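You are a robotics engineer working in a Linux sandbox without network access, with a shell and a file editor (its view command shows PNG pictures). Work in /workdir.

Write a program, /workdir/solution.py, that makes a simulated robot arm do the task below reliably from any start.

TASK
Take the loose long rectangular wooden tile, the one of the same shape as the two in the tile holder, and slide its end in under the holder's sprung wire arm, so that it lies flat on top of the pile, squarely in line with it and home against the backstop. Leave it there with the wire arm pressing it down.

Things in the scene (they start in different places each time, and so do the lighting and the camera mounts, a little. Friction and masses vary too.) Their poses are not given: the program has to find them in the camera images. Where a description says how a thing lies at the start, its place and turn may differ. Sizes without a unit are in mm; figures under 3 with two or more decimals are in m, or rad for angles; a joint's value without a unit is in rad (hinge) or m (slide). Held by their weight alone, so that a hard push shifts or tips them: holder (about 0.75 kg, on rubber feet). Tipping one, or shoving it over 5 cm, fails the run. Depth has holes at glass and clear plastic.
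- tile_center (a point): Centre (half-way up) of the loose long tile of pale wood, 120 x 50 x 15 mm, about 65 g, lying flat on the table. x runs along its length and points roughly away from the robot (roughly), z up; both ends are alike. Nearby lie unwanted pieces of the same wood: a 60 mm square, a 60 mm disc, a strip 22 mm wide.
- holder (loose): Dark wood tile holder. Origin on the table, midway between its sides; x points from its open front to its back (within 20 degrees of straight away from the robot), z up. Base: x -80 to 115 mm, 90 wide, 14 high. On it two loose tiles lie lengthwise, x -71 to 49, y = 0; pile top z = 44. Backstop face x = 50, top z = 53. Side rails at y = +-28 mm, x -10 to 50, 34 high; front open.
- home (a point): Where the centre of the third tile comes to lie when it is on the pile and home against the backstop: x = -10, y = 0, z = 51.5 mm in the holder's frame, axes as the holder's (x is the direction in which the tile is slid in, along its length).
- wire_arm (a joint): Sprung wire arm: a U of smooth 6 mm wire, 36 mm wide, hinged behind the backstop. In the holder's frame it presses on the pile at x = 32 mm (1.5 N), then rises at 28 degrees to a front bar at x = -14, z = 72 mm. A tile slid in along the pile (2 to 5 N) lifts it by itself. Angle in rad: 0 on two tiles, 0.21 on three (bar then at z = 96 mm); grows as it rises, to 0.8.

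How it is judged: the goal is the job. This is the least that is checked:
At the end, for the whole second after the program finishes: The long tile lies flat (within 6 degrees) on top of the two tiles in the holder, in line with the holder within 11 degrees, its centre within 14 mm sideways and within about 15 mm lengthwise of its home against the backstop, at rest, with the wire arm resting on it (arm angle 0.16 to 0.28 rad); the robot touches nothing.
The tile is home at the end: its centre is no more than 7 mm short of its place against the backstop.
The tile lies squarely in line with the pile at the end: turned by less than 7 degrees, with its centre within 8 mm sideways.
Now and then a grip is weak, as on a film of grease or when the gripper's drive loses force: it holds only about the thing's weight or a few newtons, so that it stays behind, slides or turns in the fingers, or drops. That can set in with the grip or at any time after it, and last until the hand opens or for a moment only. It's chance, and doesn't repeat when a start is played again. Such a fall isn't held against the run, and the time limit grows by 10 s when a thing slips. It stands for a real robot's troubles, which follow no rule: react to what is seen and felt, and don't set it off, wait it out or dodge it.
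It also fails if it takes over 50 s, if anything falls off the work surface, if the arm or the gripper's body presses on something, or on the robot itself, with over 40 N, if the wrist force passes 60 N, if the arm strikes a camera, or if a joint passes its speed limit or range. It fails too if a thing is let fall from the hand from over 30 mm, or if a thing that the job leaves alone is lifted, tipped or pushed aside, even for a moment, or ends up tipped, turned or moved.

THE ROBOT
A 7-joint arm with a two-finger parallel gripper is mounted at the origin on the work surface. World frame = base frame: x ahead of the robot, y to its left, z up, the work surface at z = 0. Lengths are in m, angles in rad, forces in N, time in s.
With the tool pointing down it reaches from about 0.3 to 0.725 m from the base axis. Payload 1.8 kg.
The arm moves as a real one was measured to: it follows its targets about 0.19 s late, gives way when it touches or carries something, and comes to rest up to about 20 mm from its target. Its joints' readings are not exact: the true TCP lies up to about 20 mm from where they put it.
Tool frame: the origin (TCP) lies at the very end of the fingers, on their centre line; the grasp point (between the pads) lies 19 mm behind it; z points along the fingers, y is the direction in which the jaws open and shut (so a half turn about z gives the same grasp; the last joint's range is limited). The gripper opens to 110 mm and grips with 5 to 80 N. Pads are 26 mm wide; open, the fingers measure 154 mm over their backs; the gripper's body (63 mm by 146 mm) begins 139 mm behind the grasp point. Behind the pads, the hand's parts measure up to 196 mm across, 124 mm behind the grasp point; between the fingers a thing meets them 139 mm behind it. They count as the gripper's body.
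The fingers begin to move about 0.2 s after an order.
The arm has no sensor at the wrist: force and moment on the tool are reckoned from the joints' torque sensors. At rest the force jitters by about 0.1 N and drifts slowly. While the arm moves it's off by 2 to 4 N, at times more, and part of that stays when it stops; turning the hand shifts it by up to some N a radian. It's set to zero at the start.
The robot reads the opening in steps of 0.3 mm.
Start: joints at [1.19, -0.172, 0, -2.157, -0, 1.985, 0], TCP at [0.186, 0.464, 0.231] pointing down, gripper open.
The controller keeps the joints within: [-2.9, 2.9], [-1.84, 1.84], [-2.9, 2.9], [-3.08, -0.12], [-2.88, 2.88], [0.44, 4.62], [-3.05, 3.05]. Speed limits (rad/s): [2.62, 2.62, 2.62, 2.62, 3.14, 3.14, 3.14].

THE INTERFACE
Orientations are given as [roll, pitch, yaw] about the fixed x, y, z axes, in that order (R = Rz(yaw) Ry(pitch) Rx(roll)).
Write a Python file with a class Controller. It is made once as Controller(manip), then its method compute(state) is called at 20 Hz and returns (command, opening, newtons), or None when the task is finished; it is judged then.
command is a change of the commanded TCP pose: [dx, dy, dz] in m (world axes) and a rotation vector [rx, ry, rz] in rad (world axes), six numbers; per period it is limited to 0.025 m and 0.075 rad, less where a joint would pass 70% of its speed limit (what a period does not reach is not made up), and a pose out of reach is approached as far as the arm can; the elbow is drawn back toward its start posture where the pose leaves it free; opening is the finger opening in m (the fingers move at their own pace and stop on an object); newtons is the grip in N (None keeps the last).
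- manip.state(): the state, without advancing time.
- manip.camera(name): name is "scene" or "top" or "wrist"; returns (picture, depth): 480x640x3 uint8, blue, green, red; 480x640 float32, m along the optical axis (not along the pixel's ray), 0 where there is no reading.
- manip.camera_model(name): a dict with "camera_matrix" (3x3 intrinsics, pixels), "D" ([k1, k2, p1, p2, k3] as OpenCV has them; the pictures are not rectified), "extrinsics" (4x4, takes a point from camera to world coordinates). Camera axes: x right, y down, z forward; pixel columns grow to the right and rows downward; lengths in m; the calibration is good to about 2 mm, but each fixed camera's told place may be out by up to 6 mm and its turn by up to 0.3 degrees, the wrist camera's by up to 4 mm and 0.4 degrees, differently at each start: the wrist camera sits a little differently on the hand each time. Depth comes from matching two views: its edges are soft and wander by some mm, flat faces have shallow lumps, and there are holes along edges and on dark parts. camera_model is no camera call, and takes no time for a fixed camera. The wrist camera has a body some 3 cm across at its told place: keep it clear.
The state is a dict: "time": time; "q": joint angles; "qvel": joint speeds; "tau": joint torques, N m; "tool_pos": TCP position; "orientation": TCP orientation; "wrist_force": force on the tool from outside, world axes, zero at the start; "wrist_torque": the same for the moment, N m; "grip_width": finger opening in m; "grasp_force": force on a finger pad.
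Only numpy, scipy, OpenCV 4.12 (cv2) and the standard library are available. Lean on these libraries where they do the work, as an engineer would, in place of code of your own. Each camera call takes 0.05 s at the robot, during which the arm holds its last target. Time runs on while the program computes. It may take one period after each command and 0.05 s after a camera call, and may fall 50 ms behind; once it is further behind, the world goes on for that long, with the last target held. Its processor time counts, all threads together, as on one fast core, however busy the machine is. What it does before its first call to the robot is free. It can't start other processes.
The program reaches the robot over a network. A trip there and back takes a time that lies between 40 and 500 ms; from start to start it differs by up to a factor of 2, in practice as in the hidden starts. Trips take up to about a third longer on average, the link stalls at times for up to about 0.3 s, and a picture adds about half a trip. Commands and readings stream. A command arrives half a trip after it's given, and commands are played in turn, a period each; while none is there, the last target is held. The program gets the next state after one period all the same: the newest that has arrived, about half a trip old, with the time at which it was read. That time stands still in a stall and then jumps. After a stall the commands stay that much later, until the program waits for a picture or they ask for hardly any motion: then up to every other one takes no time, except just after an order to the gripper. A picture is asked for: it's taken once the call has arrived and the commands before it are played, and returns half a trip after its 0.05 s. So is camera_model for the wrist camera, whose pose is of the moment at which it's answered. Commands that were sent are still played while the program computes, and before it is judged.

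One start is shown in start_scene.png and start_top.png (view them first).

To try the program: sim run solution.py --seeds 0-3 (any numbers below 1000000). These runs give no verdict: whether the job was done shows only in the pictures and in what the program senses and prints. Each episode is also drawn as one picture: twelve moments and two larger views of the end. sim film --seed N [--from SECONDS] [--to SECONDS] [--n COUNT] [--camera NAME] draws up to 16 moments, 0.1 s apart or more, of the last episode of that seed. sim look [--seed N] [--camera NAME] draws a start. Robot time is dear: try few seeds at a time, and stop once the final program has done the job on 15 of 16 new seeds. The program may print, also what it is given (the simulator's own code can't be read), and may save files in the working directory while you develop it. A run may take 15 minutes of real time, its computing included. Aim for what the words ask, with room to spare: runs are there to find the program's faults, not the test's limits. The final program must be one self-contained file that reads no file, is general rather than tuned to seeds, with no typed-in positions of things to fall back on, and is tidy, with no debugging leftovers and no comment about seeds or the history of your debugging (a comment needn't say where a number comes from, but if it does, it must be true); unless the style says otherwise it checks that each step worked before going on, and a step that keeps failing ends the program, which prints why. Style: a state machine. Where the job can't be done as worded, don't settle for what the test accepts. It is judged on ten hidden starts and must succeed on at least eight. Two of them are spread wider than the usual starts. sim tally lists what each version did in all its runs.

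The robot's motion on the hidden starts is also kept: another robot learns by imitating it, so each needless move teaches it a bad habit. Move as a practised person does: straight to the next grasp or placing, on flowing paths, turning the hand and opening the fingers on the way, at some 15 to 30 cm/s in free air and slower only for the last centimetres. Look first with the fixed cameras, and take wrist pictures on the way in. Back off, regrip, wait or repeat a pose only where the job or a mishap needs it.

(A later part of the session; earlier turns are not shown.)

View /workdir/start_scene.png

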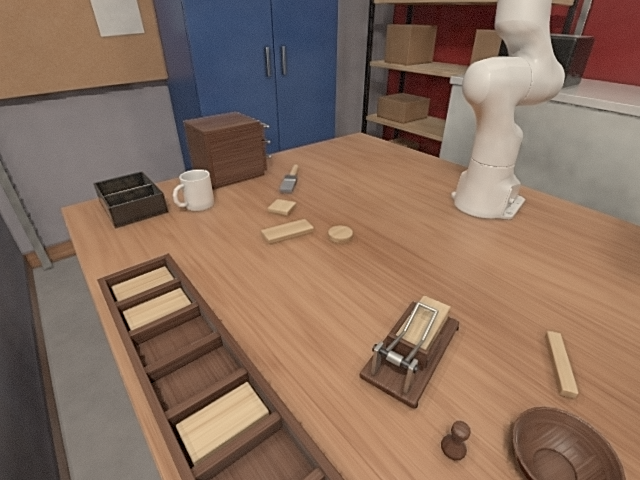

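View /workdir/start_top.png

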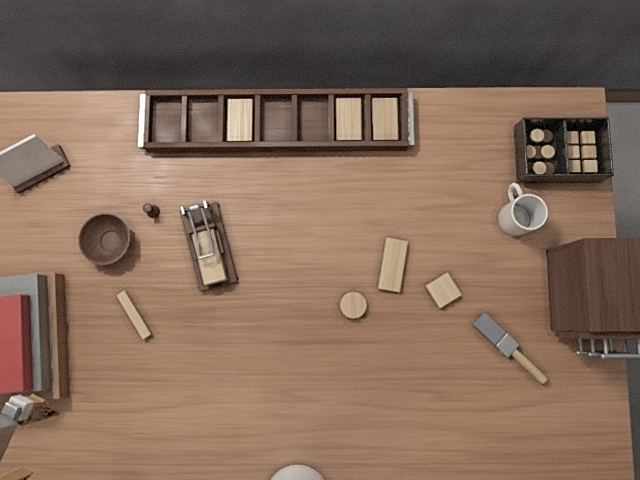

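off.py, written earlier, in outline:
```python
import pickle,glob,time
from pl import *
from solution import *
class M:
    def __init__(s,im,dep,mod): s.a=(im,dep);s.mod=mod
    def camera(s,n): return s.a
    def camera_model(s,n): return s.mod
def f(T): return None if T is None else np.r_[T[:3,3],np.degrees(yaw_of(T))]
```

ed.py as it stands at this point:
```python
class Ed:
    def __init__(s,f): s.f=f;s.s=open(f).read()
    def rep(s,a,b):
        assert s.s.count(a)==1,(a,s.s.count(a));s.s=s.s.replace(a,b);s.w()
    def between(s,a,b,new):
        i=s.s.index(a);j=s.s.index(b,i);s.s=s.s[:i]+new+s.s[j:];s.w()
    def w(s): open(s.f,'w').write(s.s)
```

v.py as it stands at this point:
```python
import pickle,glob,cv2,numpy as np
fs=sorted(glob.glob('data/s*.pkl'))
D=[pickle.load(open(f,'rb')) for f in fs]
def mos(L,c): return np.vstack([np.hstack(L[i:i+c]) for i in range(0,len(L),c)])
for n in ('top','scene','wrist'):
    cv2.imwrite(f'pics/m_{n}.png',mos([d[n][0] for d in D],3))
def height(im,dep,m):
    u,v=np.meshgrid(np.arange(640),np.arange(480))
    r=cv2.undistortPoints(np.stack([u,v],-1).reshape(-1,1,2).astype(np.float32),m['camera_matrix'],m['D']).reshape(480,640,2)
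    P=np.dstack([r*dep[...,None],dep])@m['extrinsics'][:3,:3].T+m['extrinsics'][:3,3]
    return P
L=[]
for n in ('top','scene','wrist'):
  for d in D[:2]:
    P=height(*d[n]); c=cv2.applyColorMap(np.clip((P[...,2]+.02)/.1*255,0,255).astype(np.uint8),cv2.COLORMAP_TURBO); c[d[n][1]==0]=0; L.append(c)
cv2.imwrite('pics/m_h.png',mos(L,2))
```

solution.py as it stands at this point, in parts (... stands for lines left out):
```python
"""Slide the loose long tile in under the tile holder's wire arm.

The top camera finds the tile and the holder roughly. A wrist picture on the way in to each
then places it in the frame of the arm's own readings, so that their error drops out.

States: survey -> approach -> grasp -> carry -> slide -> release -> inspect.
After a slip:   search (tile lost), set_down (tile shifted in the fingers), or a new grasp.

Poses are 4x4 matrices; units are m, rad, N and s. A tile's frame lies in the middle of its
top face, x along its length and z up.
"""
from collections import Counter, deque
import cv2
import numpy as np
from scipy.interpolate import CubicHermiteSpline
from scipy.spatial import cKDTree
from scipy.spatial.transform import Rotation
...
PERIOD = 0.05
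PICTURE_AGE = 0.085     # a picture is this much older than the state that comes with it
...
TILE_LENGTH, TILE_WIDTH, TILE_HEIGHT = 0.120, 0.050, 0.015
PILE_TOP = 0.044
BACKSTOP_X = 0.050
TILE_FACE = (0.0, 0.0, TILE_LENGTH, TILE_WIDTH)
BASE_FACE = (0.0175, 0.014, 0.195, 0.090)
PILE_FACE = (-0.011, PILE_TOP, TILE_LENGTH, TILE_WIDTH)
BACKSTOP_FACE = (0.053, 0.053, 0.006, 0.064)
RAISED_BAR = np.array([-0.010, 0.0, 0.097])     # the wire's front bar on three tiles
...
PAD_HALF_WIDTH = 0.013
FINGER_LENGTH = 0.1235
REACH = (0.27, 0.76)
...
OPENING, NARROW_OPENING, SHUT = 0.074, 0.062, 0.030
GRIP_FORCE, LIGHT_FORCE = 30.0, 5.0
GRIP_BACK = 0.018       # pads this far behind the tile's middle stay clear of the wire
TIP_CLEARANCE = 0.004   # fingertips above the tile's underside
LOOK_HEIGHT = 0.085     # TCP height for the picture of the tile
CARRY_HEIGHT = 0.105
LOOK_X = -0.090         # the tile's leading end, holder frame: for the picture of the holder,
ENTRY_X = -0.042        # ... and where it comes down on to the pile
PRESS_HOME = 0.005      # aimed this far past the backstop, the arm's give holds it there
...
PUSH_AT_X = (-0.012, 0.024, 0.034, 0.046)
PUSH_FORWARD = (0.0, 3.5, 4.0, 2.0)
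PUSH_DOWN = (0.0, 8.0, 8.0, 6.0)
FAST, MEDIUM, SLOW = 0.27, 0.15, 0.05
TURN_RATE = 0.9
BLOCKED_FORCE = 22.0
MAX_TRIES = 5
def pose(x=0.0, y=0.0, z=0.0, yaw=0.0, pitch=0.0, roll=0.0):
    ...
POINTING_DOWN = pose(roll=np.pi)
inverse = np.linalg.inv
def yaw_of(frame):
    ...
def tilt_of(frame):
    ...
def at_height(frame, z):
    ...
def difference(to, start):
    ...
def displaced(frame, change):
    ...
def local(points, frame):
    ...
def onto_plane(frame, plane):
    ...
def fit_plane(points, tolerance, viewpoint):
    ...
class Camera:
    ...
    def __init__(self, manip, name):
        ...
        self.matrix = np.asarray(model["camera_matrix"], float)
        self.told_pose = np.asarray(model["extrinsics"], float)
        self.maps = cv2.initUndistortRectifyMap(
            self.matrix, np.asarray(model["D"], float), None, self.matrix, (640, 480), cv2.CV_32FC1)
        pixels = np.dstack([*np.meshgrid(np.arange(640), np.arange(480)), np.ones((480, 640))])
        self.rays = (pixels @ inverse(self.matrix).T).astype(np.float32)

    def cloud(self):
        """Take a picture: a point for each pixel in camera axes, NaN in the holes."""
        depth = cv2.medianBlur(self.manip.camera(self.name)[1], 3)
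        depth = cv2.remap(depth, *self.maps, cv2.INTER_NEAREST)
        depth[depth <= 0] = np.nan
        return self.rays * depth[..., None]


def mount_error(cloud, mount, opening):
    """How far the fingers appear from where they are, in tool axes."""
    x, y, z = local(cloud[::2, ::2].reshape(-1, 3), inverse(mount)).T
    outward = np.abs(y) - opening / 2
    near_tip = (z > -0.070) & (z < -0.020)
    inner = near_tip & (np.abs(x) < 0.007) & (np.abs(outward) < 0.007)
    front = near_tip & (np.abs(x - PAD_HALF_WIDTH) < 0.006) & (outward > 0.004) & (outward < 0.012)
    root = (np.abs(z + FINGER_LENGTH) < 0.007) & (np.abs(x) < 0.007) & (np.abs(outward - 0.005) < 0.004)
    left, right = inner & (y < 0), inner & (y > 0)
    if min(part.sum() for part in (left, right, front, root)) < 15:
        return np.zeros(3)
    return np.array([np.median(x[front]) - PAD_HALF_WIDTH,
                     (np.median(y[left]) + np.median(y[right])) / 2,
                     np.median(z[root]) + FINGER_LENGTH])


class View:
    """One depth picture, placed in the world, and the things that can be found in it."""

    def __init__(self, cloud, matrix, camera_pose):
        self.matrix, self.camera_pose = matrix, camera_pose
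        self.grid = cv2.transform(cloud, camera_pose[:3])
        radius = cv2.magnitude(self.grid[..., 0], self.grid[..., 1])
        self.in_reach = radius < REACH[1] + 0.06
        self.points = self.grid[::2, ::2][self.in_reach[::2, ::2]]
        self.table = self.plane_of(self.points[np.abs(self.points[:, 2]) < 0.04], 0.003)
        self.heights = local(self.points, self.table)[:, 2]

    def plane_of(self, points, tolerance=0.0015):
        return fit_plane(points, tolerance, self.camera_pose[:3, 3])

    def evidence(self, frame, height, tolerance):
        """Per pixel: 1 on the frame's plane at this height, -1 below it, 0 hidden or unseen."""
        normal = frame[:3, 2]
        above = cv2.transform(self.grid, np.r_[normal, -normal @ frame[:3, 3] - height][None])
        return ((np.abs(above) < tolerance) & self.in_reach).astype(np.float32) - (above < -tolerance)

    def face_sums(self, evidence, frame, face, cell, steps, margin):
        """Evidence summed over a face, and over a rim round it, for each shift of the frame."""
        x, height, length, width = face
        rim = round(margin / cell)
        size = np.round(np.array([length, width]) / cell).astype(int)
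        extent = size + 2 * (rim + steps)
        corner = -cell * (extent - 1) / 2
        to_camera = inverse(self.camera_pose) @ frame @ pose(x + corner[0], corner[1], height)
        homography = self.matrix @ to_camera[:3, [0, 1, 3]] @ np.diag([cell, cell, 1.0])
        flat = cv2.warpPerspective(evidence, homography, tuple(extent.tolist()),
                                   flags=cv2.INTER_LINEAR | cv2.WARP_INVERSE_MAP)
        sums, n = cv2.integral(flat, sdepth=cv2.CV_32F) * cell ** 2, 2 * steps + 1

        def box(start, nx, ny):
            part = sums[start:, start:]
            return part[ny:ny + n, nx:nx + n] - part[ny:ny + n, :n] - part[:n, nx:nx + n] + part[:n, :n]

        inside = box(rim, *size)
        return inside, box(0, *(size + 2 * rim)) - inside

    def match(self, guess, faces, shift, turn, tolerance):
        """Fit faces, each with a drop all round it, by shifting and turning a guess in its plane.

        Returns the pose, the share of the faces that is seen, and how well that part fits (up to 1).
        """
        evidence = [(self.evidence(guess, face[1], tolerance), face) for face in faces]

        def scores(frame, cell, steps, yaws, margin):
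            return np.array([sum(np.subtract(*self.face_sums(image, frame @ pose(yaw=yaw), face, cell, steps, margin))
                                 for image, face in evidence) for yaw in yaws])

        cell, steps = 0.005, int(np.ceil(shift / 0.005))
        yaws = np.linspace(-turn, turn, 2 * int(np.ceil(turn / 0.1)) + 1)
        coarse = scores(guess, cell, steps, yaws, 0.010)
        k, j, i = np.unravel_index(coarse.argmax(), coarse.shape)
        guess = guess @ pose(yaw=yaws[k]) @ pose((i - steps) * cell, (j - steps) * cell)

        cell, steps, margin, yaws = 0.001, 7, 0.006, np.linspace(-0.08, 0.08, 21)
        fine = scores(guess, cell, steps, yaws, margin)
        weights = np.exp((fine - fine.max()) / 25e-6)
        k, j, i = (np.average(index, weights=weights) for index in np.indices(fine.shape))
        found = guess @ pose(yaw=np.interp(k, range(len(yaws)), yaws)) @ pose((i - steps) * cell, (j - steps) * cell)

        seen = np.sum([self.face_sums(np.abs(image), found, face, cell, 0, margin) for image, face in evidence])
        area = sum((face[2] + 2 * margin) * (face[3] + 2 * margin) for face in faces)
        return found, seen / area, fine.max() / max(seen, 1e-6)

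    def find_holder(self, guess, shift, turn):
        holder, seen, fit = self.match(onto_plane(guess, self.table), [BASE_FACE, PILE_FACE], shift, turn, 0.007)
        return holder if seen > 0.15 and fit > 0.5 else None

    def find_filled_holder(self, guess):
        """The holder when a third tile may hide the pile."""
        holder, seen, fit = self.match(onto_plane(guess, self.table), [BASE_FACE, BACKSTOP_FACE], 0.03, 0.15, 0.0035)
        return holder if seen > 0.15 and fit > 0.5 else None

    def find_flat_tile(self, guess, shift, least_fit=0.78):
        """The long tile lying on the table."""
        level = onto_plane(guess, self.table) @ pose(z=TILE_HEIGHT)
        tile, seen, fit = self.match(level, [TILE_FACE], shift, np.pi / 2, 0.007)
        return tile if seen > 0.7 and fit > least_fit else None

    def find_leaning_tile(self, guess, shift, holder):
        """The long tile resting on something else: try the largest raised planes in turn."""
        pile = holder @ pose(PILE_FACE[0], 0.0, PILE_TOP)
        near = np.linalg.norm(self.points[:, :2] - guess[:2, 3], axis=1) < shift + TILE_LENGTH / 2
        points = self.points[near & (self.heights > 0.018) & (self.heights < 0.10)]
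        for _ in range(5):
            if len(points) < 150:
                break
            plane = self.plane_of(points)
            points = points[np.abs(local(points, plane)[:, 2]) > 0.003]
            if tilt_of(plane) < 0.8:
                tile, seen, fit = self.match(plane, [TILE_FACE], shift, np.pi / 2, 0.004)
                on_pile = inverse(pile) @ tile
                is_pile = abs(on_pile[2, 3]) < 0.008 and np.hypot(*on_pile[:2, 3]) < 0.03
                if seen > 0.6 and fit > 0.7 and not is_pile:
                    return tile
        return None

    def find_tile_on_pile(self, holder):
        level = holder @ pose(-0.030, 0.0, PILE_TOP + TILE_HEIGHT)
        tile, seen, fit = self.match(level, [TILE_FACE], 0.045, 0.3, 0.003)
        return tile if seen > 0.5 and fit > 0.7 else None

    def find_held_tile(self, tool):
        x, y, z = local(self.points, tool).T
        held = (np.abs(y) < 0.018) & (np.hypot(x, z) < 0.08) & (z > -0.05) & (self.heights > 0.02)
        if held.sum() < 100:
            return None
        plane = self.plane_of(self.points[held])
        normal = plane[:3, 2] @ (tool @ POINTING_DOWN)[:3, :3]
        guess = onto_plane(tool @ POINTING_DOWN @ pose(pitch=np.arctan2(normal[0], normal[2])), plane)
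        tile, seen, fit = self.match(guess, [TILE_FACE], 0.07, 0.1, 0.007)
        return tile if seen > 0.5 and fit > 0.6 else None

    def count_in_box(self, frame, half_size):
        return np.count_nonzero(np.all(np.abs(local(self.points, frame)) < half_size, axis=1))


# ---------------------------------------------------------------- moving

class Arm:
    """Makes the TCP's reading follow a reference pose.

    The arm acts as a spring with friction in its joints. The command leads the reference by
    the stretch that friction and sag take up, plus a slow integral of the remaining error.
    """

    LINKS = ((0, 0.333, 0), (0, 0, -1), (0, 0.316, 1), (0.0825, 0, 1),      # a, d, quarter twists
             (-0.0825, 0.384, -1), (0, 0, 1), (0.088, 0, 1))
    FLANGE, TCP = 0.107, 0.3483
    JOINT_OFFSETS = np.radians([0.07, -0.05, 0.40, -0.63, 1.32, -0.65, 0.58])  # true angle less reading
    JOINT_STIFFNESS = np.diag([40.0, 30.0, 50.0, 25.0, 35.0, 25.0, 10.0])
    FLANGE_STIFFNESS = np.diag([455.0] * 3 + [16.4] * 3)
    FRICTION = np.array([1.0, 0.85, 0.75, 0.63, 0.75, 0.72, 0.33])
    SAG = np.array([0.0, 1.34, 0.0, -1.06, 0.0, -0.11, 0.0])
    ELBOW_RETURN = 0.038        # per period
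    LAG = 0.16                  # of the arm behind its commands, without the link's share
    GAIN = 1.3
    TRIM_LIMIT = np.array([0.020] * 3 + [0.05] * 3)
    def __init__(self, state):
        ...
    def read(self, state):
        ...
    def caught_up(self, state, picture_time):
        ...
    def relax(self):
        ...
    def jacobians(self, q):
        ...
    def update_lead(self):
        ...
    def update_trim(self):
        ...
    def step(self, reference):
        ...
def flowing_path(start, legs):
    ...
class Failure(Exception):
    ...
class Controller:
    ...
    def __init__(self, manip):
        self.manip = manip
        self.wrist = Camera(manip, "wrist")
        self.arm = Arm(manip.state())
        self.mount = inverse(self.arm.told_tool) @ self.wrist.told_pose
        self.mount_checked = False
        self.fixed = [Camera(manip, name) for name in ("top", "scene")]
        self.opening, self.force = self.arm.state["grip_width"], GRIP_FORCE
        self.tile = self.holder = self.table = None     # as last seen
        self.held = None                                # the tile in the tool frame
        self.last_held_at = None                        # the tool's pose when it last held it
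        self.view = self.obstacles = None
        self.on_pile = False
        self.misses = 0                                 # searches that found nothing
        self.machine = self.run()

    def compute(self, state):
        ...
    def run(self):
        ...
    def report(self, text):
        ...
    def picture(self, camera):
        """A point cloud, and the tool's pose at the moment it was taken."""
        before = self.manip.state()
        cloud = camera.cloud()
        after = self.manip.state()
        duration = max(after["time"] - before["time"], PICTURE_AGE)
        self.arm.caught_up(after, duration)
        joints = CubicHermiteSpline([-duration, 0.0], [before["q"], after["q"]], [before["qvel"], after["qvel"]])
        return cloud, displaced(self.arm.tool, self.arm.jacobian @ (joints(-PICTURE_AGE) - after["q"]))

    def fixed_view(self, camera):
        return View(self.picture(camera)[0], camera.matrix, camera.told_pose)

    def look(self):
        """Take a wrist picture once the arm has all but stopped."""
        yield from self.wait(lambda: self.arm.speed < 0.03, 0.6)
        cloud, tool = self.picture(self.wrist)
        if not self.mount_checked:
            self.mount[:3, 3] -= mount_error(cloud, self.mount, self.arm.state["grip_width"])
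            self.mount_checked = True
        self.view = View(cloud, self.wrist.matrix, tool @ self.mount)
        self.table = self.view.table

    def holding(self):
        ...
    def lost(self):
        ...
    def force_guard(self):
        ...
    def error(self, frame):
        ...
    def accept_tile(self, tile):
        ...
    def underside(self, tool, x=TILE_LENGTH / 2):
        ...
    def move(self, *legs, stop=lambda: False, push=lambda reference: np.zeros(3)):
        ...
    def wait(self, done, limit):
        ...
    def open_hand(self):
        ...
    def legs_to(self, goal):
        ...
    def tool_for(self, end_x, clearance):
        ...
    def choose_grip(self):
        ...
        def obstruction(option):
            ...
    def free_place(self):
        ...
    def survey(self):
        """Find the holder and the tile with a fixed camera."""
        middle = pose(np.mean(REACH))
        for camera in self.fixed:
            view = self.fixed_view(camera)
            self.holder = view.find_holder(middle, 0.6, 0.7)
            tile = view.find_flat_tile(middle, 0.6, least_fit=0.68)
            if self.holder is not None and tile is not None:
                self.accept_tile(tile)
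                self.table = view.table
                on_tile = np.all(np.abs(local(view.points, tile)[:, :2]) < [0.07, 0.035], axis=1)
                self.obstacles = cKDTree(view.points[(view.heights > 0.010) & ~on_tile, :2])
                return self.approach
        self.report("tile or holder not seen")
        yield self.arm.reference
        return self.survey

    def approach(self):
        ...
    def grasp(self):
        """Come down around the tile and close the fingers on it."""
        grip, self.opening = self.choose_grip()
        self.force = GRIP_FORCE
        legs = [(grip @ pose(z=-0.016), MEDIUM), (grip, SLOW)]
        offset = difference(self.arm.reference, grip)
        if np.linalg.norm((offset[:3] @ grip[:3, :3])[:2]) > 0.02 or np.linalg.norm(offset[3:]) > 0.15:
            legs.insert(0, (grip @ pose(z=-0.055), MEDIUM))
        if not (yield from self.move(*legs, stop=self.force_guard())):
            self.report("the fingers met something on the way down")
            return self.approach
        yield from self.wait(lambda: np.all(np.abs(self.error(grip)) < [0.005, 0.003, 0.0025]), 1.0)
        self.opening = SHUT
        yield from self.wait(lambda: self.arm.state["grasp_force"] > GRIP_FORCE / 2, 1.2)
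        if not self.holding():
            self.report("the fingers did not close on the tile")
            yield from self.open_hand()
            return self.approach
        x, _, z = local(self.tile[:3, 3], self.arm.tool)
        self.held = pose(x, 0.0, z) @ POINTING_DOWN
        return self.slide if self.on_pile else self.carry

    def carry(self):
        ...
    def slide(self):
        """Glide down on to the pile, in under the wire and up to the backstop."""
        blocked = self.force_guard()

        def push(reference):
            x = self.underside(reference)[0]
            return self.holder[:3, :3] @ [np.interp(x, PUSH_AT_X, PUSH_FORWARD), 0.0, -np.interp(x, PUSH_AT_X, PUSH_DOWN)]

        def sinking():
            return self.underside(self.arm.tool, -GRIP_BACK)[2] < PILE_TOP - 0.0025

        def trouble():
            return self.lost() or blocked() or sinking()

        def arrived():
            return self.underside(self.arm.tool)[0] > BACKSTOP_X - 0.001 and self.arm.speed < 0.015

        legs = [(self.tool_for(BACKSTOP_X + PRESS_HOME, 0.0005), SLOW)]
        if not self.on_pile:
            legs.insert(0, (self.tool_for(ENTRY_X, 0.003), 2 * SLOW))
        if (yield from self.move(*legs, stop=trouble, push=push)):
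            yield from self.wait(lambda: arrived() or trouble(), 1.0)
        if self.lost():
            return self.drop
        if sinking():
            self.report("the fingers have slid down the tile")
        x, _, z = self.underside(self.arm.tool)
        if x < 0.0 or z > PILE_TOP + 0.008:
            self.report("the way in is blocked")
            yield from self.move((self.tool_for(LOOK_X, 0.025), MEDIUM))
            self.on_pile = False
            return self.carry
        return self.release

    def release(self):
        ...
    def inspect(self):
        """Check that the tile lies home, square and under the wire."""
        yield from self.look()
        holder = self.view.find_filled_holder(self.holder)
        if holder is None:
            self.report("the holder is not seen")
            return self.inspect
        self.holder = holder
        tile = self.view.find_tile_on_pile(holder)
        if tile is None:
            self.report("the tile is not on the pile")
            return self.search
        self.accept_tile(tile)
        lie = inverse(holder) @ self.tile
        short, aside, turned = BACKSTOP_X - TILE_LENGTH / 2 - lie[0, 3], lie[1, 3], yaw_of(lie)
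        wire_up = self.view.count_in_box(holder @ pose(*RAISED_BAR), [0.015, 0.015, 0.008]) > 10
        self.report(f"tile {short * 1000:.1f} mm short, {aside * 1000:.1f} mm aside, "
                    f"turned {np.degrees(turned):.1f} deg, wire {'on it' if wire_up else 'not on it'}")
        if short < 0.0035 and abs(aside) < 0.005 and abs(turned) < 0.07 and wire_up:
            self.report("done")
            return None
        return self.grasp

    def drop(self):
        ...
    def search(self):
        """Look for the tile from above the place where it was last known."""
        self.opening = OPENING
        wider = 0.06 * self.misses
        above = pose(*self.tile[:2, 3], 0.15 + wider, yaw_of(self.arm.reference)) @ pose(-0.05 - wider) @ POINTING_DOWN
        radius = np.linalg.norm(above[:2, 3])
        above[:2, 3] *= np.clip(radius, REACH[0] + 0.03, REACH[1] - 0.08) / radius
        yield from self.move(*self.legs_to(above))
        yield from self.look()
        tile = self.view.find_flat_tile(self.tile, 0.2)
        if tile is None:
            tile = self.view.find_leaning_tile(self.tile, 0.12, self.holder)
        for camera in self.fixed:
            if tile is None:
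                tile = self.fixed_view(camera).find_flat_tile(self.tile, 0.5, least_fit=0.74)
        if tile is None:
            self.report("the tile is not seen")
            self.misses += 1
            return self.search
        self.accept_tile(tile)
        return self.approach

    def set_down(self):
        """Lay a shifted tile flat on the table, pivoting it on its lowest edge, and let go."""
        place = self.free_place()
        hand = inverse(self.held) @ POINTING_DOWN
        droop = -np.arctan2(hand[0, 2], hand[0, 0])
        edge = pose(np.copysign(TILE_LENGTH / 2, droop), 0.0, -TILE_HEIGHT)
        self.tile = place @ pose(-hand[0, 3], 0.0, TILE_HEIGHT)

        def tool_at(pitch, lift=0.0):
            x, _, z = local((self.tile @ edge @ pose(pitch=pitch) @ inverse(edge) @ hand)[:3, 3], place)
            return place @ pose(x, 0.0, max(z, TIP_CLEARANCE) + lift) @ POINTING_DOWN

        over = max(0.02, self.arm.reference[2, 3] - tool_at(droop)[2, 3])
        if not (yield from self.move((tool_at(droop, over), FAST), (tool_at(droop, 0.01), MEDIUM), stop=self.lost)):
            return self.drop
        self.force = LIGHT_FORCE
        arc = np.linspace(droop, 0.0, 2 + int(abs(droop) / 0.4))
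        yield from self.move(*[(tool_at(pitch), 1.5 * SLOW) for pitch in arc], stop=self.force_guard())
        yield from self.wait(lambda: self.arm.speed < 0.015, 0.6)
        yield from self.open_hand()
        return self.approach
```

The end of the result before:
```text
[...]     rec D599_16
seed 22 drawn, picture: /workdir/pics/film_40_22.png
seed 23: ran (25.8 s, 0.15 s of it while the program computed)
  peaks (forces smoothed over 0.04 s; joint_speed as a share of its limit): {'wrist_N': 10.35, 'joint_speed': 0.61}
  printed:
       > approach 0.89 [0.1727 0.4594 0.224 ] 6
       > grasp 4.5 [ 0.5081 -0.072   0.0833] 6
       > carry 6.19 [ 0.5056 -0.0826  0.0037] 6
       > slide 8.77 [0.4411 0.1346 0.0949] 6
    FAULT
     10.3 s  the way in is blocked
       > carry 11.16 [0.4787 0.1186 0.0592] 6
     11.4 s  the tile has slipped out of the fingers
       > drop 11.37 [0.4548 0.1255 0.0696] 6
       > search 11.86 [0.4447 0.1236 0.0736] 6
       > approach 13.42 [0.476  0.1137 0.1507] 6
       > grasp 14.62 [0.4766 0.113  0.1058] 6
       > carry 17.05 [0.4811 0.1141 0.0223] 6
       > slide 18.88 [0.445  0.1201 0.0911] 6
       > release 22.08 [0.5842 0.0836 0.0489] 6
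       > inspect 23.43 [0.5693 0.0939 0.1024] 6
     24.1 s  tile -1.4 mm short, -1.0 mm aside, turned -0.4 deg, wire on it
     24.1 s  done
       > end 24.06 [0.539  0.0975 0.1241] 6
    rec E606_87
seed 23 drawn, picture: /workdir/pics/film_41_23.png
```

```bash
cd /workdir; cat > t21.py <<'E'
from off import *
log,pics,mods=pickle.load(open('data/r_C536_202.pkl','rb'));L=[]
for p in pics:
  if p['n']=='top':
    c=Camera(M(p['im'],p['dep'],mods['top']),'');v=View(c.cloud(),c.matrix,c.told_pose);print(f(v.table),np.degrees(tilt_of(v.table)))
    for g in(pose(.66,-.19),pose(.34,-.5)):
        r=v.match(onto_plane(g,v.table)@pose(z=.015),[TILE_FACE],.05,np.pi/2,.007);print(f(r[0]),r[1:])
    r=v.match(onto_plane(pose(.515),v.table)@pose(z=.015),[TILE_FACE],.6,np.pi/2,.007);print(f(r[0]),r[1:])
    h=np.nan_to_num(local(v.grid,v.table)[...,2]);L+=[p['im'],cv2.applyColorMap(np.clip((h+.01)/.05*255,0,255).astype(np.uint8),cv2.COLORMAP_TURBO)]
cv2.imwrite('pics/g.png',mos(L,2))
E
python3 t21.py; python3 an.py A547_118 E606_87
```

View /workdir/pics/g.png

View /workdir/pics/b.png

View /workdir/pics/a.png

```text
[ 0.3523 -0.0483  0.0024 -0.0003] 0.2597697169431478
[ 0.6795 -0.1917  0.0178 10.9343] (np.float32(1.0), np.float32(0.6970209))
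[ 0.3353 -0.5324  0.0156 22.7895] (np.float32(0.9879116), np.float32(0.7538918))
[ 0.3353 -0.5324  0.0156 22.776 ] (np.float32(0.98793197), np.float32(0.7539969))
[ 0.367   0.0174  0.0026 -0.0003] 0.2606687845471256
[ 0.68   -0.1913  0.0176 11.8613] (np.float32(1.0), np.float32(0.78899366))
[ 0.3344 -0.5319  0.0155 20.1732] (np.float32(0.91747344), np.float32(0.81917167))
[ 0.68   -0.1913  0.0176 11.8679] (np.float32(1.0), np.float32(0.788054))
held [ 18.2284  -0.0596 -11.1478] [-0.3229  0.077   0.7268] 0.34617805
holder moved [ 0.0006  0.0007  0.0006 -0.1057]
held [ 17.648    0.0177 -11.1882] [-0.2515 -0.0728  0.0036] 0.33755603
held [ 15.4101  -0.0044 -10.3827] [-0.0463 -0.3529  0.1313] 0.3496433
holder moved [0.0008 0.0002 0.0005 0.1432]
```

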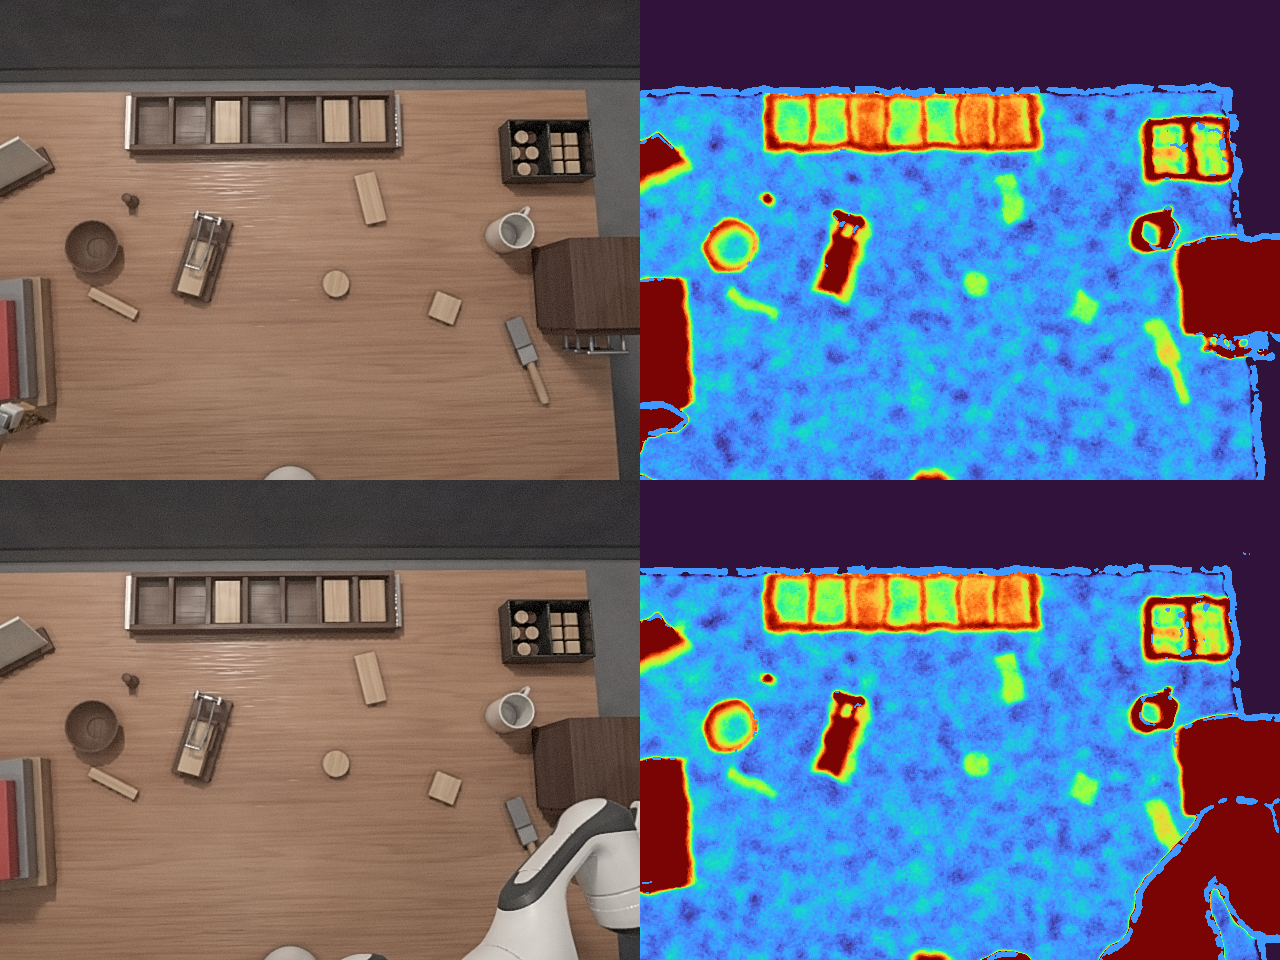

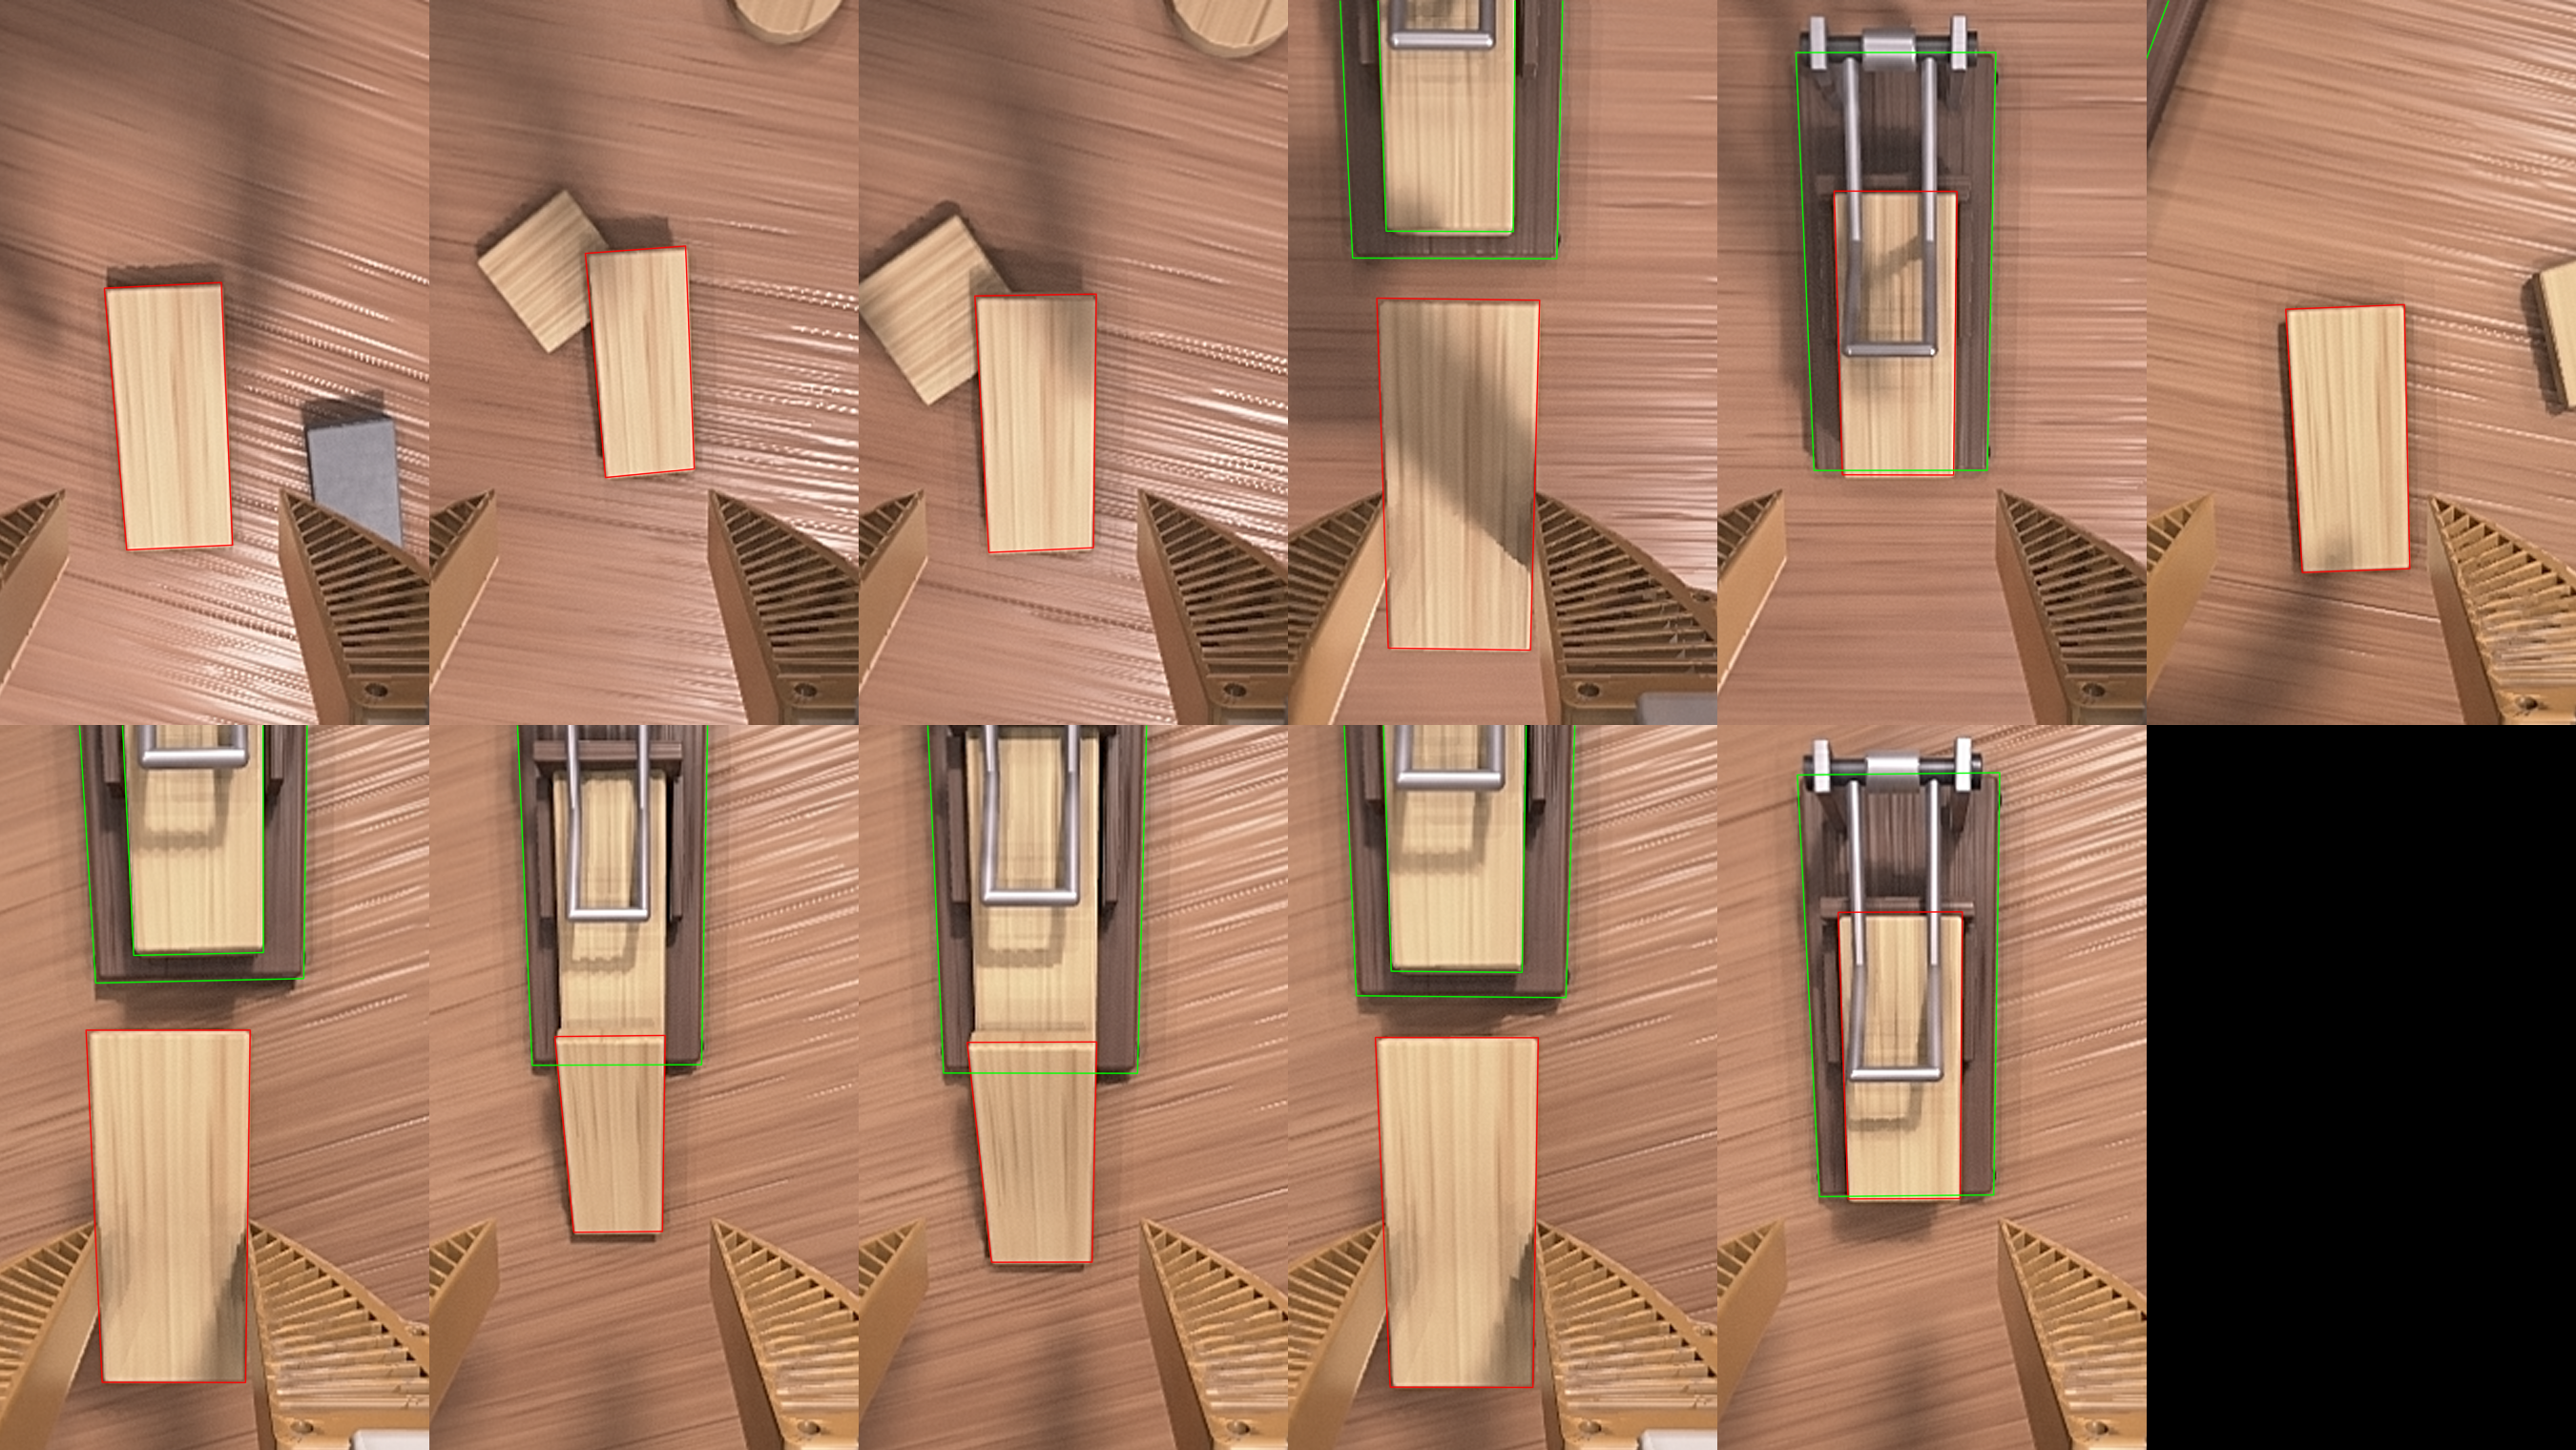

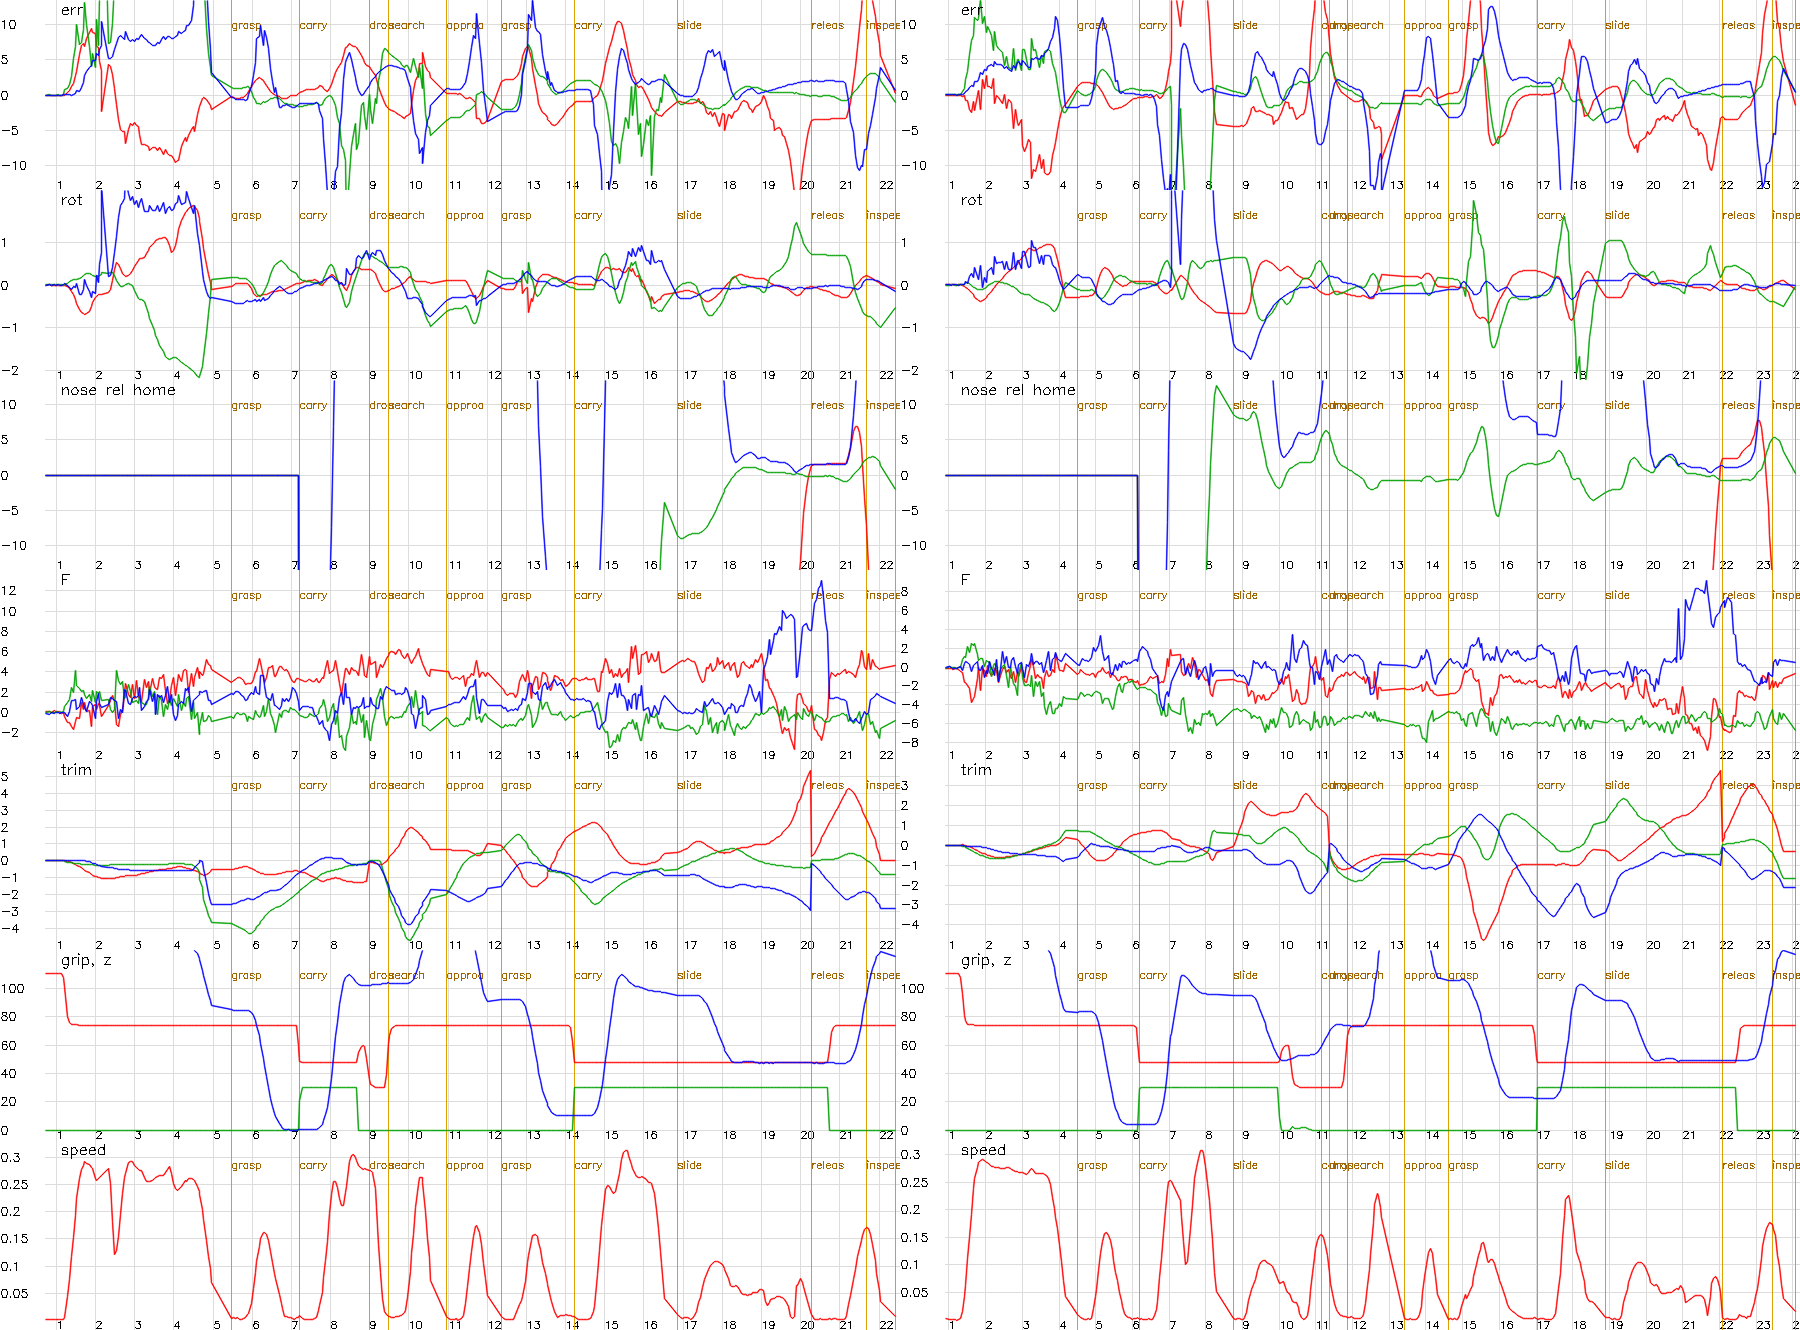

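```bash
cd /workdir; python3 - <<'E'
from ed import Ed
e=Ed('solution.py');rep=e.rep
e.between("    def cloud(self):","def mount_error",'''    def shoot(self):
        """A picture, and for each of its pixels a point in camera axes (NaN in the holes)."""
        colour, depth = self.manip.camera(self.name)
        depth = cv2.remap(cv2.medianBlur(depth, 3), *self.maps, cv2.INTER_NEAREST)
        depth[depth <= 0] = np.nan
        return cv2.remap(colour, *self.maps, cv2.INTER_NEAREST), self.rays * depth[..., None]


''')
rep('''    """One depth picture, placed in the world, and the things that can be found in it."""

    def __init__(self, cloud, matrix, camera_pose):
        self.matrix, self.camera_pose = matrix, camera_pose''','''    """One picture, placed in the world, and the things that can be found in it."""

    def __init__(self, colour, cloud, matrix, camera_pose):
        self.colour, self.matrix, self.camera_pose = colour, matrix, camera_pose''')
rep("    def face_sums(",'''    def grey(self):
        """Pixels whose colour is far less warm than the table's: not wood."""
        blue, green, red = cv2.split(cv2.blur(self.colour, (3, 3)).astype(np.float32))
        warmth = (red - blue) / (red + green + blue + 1.0)
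        return warmth < 0.25 * np.median(warmth[::2, ::2][self.in_reach[::2, ::2]][np.abs(self.heights) < 0.004])

    def face_sums(''')
rep("def match(self, guess, faces, shift, turn, tolerance):","def match(self, guess, faces, shift, turn, tolerance, ruled_out=False):")
rep("[(self.evidence(guess, face[1], tolerance), face) for face in faces]","[(np.where(ruled_out, np.float32(-1), self.evidence(guess, face[1], tolerance)), face)\n                    for face in faces]")
e.between("    def find_flat_tile","    def find_leaning",'''    def find_flat_tile(self, guess, shift):
        """The long tile lying on the table, seen from near by."""
        level = onto_plane(guess, self.table) @ pose(z=TILE_HEIGHT)
        tile, seen, fit = self.match(level, [TILE_FACE], shift, np.pi / 2, 0.007)
        return tile if seen > 0.7 and fit > 0.8 else None

    def find_far_tile(self):
        """The same from a fixed camera, whose depth is too coarse to go by shape alone."""
        level = onto_plane(pose(np.mean(REACH)), self.table) @ pose(z=TILE_HEIGHT)
        tile, seen, fit = self.match(level, [TILE_FACE], 0.6, np.pi / 2, 0.008, ruled_out=self.grey())
        return tile if seen > 0.7 and fit > 0.6 else None

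''')
rep('''"""A point cloud, and the tool's pose at the moment it was taken."""''','''"""A picture, its points, and the tool's pose at the moment it was taken."""''')
rep("cloud = camera.cloud()","colour, cloud = camera.shoot()")
rep("return cloud, displaced(","return colour, cloud, displaced(")
rep("View(self.picture(camera)[0], camera","View(*self.picture(camera)[:2], camera")
rep("cloud, tool = self.picture(self.wrist)","colour, cloud, tool = self.picture(self.wrist)")
rep("View(cloud, self.wrist","View(colour, cloud, self.wrist")
rep("        middle = pose(np.mean(REACH))\n","")
rep("find_holder(middle,","find_holder(pose(np.mean(REACH)),")
rep("view.find_flat_tile(middle, 0.6, least_fit=0.68)","view.find_far_tile()")
rep("LAG = 0.16 ","LAG = 0.19 ")
e.between("        for camera in self.fixed:\n            if tile is None","    def set_down",'''        if tile is not None:
            self.accept_tile(tile)
            return self.grasp if np.linalg.norm((tile - self.arm.tool)[:2, 3]) < 0.09 else self.approach
        for camera in self.fixed:
            tile = self.fixed_view(camera).find_far_tile()
            if tile is not None:
                self.accept_tile(tile)
                return self.approach
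        self.report("the tile is not seen")
        self.misses += 1
        return self.search

''')
rep('''"""Come down around the tile and close the fingers on it."""''','''"""Come down with a finger on either side of the tile."""''')
rep("        self.force = GRIP_FORCE\n        legs","        legs")
e.between("        self.opening = SHUT\n","        x, _, z = local(self.tile",'''        return self.close

    def close(self):
        """Close the fingers, and check that they hold the tile firmly."""
        self.opening, self.force = SHUT, GRIP_FORCE
        firm = yield from self.wait(lambda: self.arm.state["grasp_force"] > GRIP_FORCE / 2, 1.4)
        if not self.holding():
            self.report("the fingers did not close on the tile")
            yield from self.open_hand()
            return self.approach
        if not firm:
            self.report("the grip is weak")
            yield from self.open_hand()
            return self.close
''')
rep("grasp -> carry","grasp -> close -> carry")
e.between("        def sinking():","        legs = [(self.tool_for(BACKSTOP_X + PRESS",'''        def sinking():
            return (self.underside(self.arm.tool)[0] > -0.005
                    and self.underside(self.arm.tool, -GRIP_BACK)[2] < PILE_TOP - 0.0025)

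        def trouble():
            return self.lost() or blocked() or sinking()

        def arrived():
            x, y, _ = self.underside(self.arm.tool)
            return x > BACKSTOP_X - 0.001 and abs(y) < 0.003 and self.arm.speed < 0.015

''')
rep('''            self.report("the fingers have slid down the tile")
''','''            self.report("the fingers have slid down the tile")
            return self.release
''')
rep("if x < 0.0 or z > PILE_TOP + 0.008:","if x < -0.005 or z > PILE_TOP + 0.008:")
rep("[BASE_FACE, BACKSTOP_FACE], 0.03,","[BASE_FACE, BACKSTOP_FACE], 0.04,")
rep("short < 0.0035","short < 0.003")
rep('''            self.report("done")
            return None
''','''            self.report("done")
            return None
        if np.linalg.norm(holder[:2, 3] - self.holder_start) > 0.04:
            raise Failure("the holder is being pushed away")
''')
rep("                self.table = view.table\n","                self.table, self.holder_start = view.table, self.holder[:2, 3]\n")
rep("        self.held = None  ","        self.holder_start = None\n        self.held = None  ")
E
sed -i 's/View(c.cloud(),/View(*c.shoot(),/g' an.py gap.py
cat > off3.py <<'E'
from off import *
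S=[pickle.load(open(fn,'rb')) for fn in sorted(glob.glob('data/s*.pkl'))]
I=[('top',d['top']) for d in S]+[('scene',d['scene']) for d in S]
for fn in sorted(glob.glob('data/r_*')):
    log,pics,mods=pickle.load(open(fn,'rb'));I+=[('top',(p['im'],p['dep'],mods['top'])) for p in pics if p['n']=='top']
for n,d in I:
    c=Camera(M(*d),'');v=View(*c.shoot(),c.matrix,c.told_pose);lv=onto_plane(pose(.515),v.table)@pose(z=.015);g=v.grey()
    T,s,a=v.match(lv,[TILE_FACE],.6,np.pi/2,.008,g);m=np.all(abs(local(v.grid,T)[...,:2])<[.05,.018],-1)
    b,gg,r=cv2.split(v.colour.astype(np.float32));w=(r-b)/(r+gg+b+1);rel=np.percentile(w[m],5)/np.median(w[::2,::2][v.in_reach[::2,::2]])
    v.grid[np.all(abs(local(v.grid,T)[...,:2])<[.07,.035],-1)]=np.nan
    T2,s2,a2=v.match(lv,[TILE_FACE],.6,np.pi/2,.008,g)
    H,s3,a3=v.match(onto_plane(pose(.515),v.table),[BASE_FACE,PILE_FACE],.6,.7,.007)
    print(n,f(T),'%.2f warm %.2f'%(a,rel),'| next',f(T2)[:2],'%.2f'%a2,'| holder %.2f %.2f'%(s3,a3))
E
python3 off3.py
```

```text
top [ 0.5404 -0.3504  0.0216  8.8556] 0.83 warm 0.69 | next [0.5943 0.4648] 0.46 | holder 0.53 0.69
top [ 0.3844 -0.2404  0.0014 -0.2209] 0.81 warm 0.65 | next [ 0.6211 -0.2329] 0.26 | holder 0.53 0.73
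top [ 0.5519 -0.229   0.016  43.4011] 0.84 warm 0.74 | next [ 0.585  -0.3536] 0.29 | holder 0.58 0.70
top [  0.5855  -0.1493   0.016  -23.8643] 0.81 warm 0.62 | next [0.5677 0.4686] 0.64 | holder 0.55 0.69
top [  0.4479  -0.3801   0.0097 -30.9326] 0.81 warm 0.70 | next [0.376  0.4061] 0.34 | holder 0.54 0.68
top [ 0.5844 -0.1678  0.0148 27.4599] 0.80 warm 0.67 | next [0.6201 0.1205] 0.74 | holder 0.56 0.74
scene [ 0.5355 -0.3373  0.0077 10.5794] 0.68 warm 0.70 | next [0.5944 0.0229] 0.81 | holder 0.58 0.81
scene [ 0.3976 -0.2376  0.0068 -1.6329] 0.69 warm 0.71 | next [0.0469 0.0276] 0.66 | holder 0.53 0.86
scene [ 0.5588 -0.2141  0.0143 40.2349] 0.72 warm 0.72 | next [0.6207 0.1182] 0.81 | holder 0.52 0.84
scene [  0.5806  -0.143    0.0184 -28.3064] 0.74 warm 0.66 | next [0.5849 0.0663] 0.81 | holder 0.57 0.83
scene [  0.4604  -0.3734   0.0171 -33.1013] 0.74 warm 0.76 | next [ 0.4987 -0.5867] 0.76 | holder 0.56 0.85
scene [ 0.597  -0.1582  0.0177 29.3935] 0.79 warm 0.69 | next [0.0561 0.0258] 0.64 | holder 0.52 0.87
top [ 0.5631 -0.2743  0.0161 18.1594] 0.79 warm 0.70 | next [ 0.6456 -0.2196] 0.46 | holder 0.55 0.74
top [ 0.5483 -0.0855  0.0118 14.3908] 0.77 warm 0.63 | next [0.5722 0.4859] 0.68 | holder 0.55 0.73
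top [ 0.5813 -0.3144  0.0213 22.9327] 0.81 warm 0.65 | next [0.5339 0.4871] 0.56 | holder 0.56 0.72
top [ 0.5094 -0.1695  0.0147  7.3813] 0.88 warm 0.70 | next [0.5434 0.464 ] 0.48 | holder 0.57 0.71
top [ 0.5637 -0.2475  0.0171 21.4659] 0.84 warm 0.75 | next [0.5492 0.5191] 0.51 | holder 0.57 0.71
top [ 0.3754 -0.3121  0.0193  1.8975] 0.82 warm 0.75 | next [0.5617 0.5148] 0.52 | holder 0.54 0.68
top [ 0.599  -0.222   0.0185 30.8465] 0.79 warm 0.76 | next [0.5184 0.4465] 0.45 | holder 0.57 0.66
top [ 0.5838 -0.1691  0.0149 30.3936] 0.77 warm 0.65 | next [0.5988 0.4658] 0.40 | holder 0.56 0.78
top [ 0.385  -0.3664  0.0131 18.0498] 0.86 warm 0.71 | next [0.5773 0.4087] 0.45 | holder 0.55 0.68
top [ 0.6799 -0.1915  0.0178 11.1872] 0.75 warm 0.71 | next [0.5977 0.48  ] 0.56 | holder 0.54 0.70
top [ 0.6803 -0.1917  0.0176 13.0503] 0.80 warm 0.72 | next [0.5597 0.469 ] 0.53 | holder 0.54 0.69
top [ 0.5494 -0.1985  0.0162 32.084 ] 0.84 warm 0.60 | next [0.537  0.4552] 0.49 | holder 0.55 0.69
top [ 0.5191 -0.0844  0.0133 15.4393] 0.71 warm 0.70 | next [0.4004 0.3332] 0.30 | holder 0.54 0.67
```

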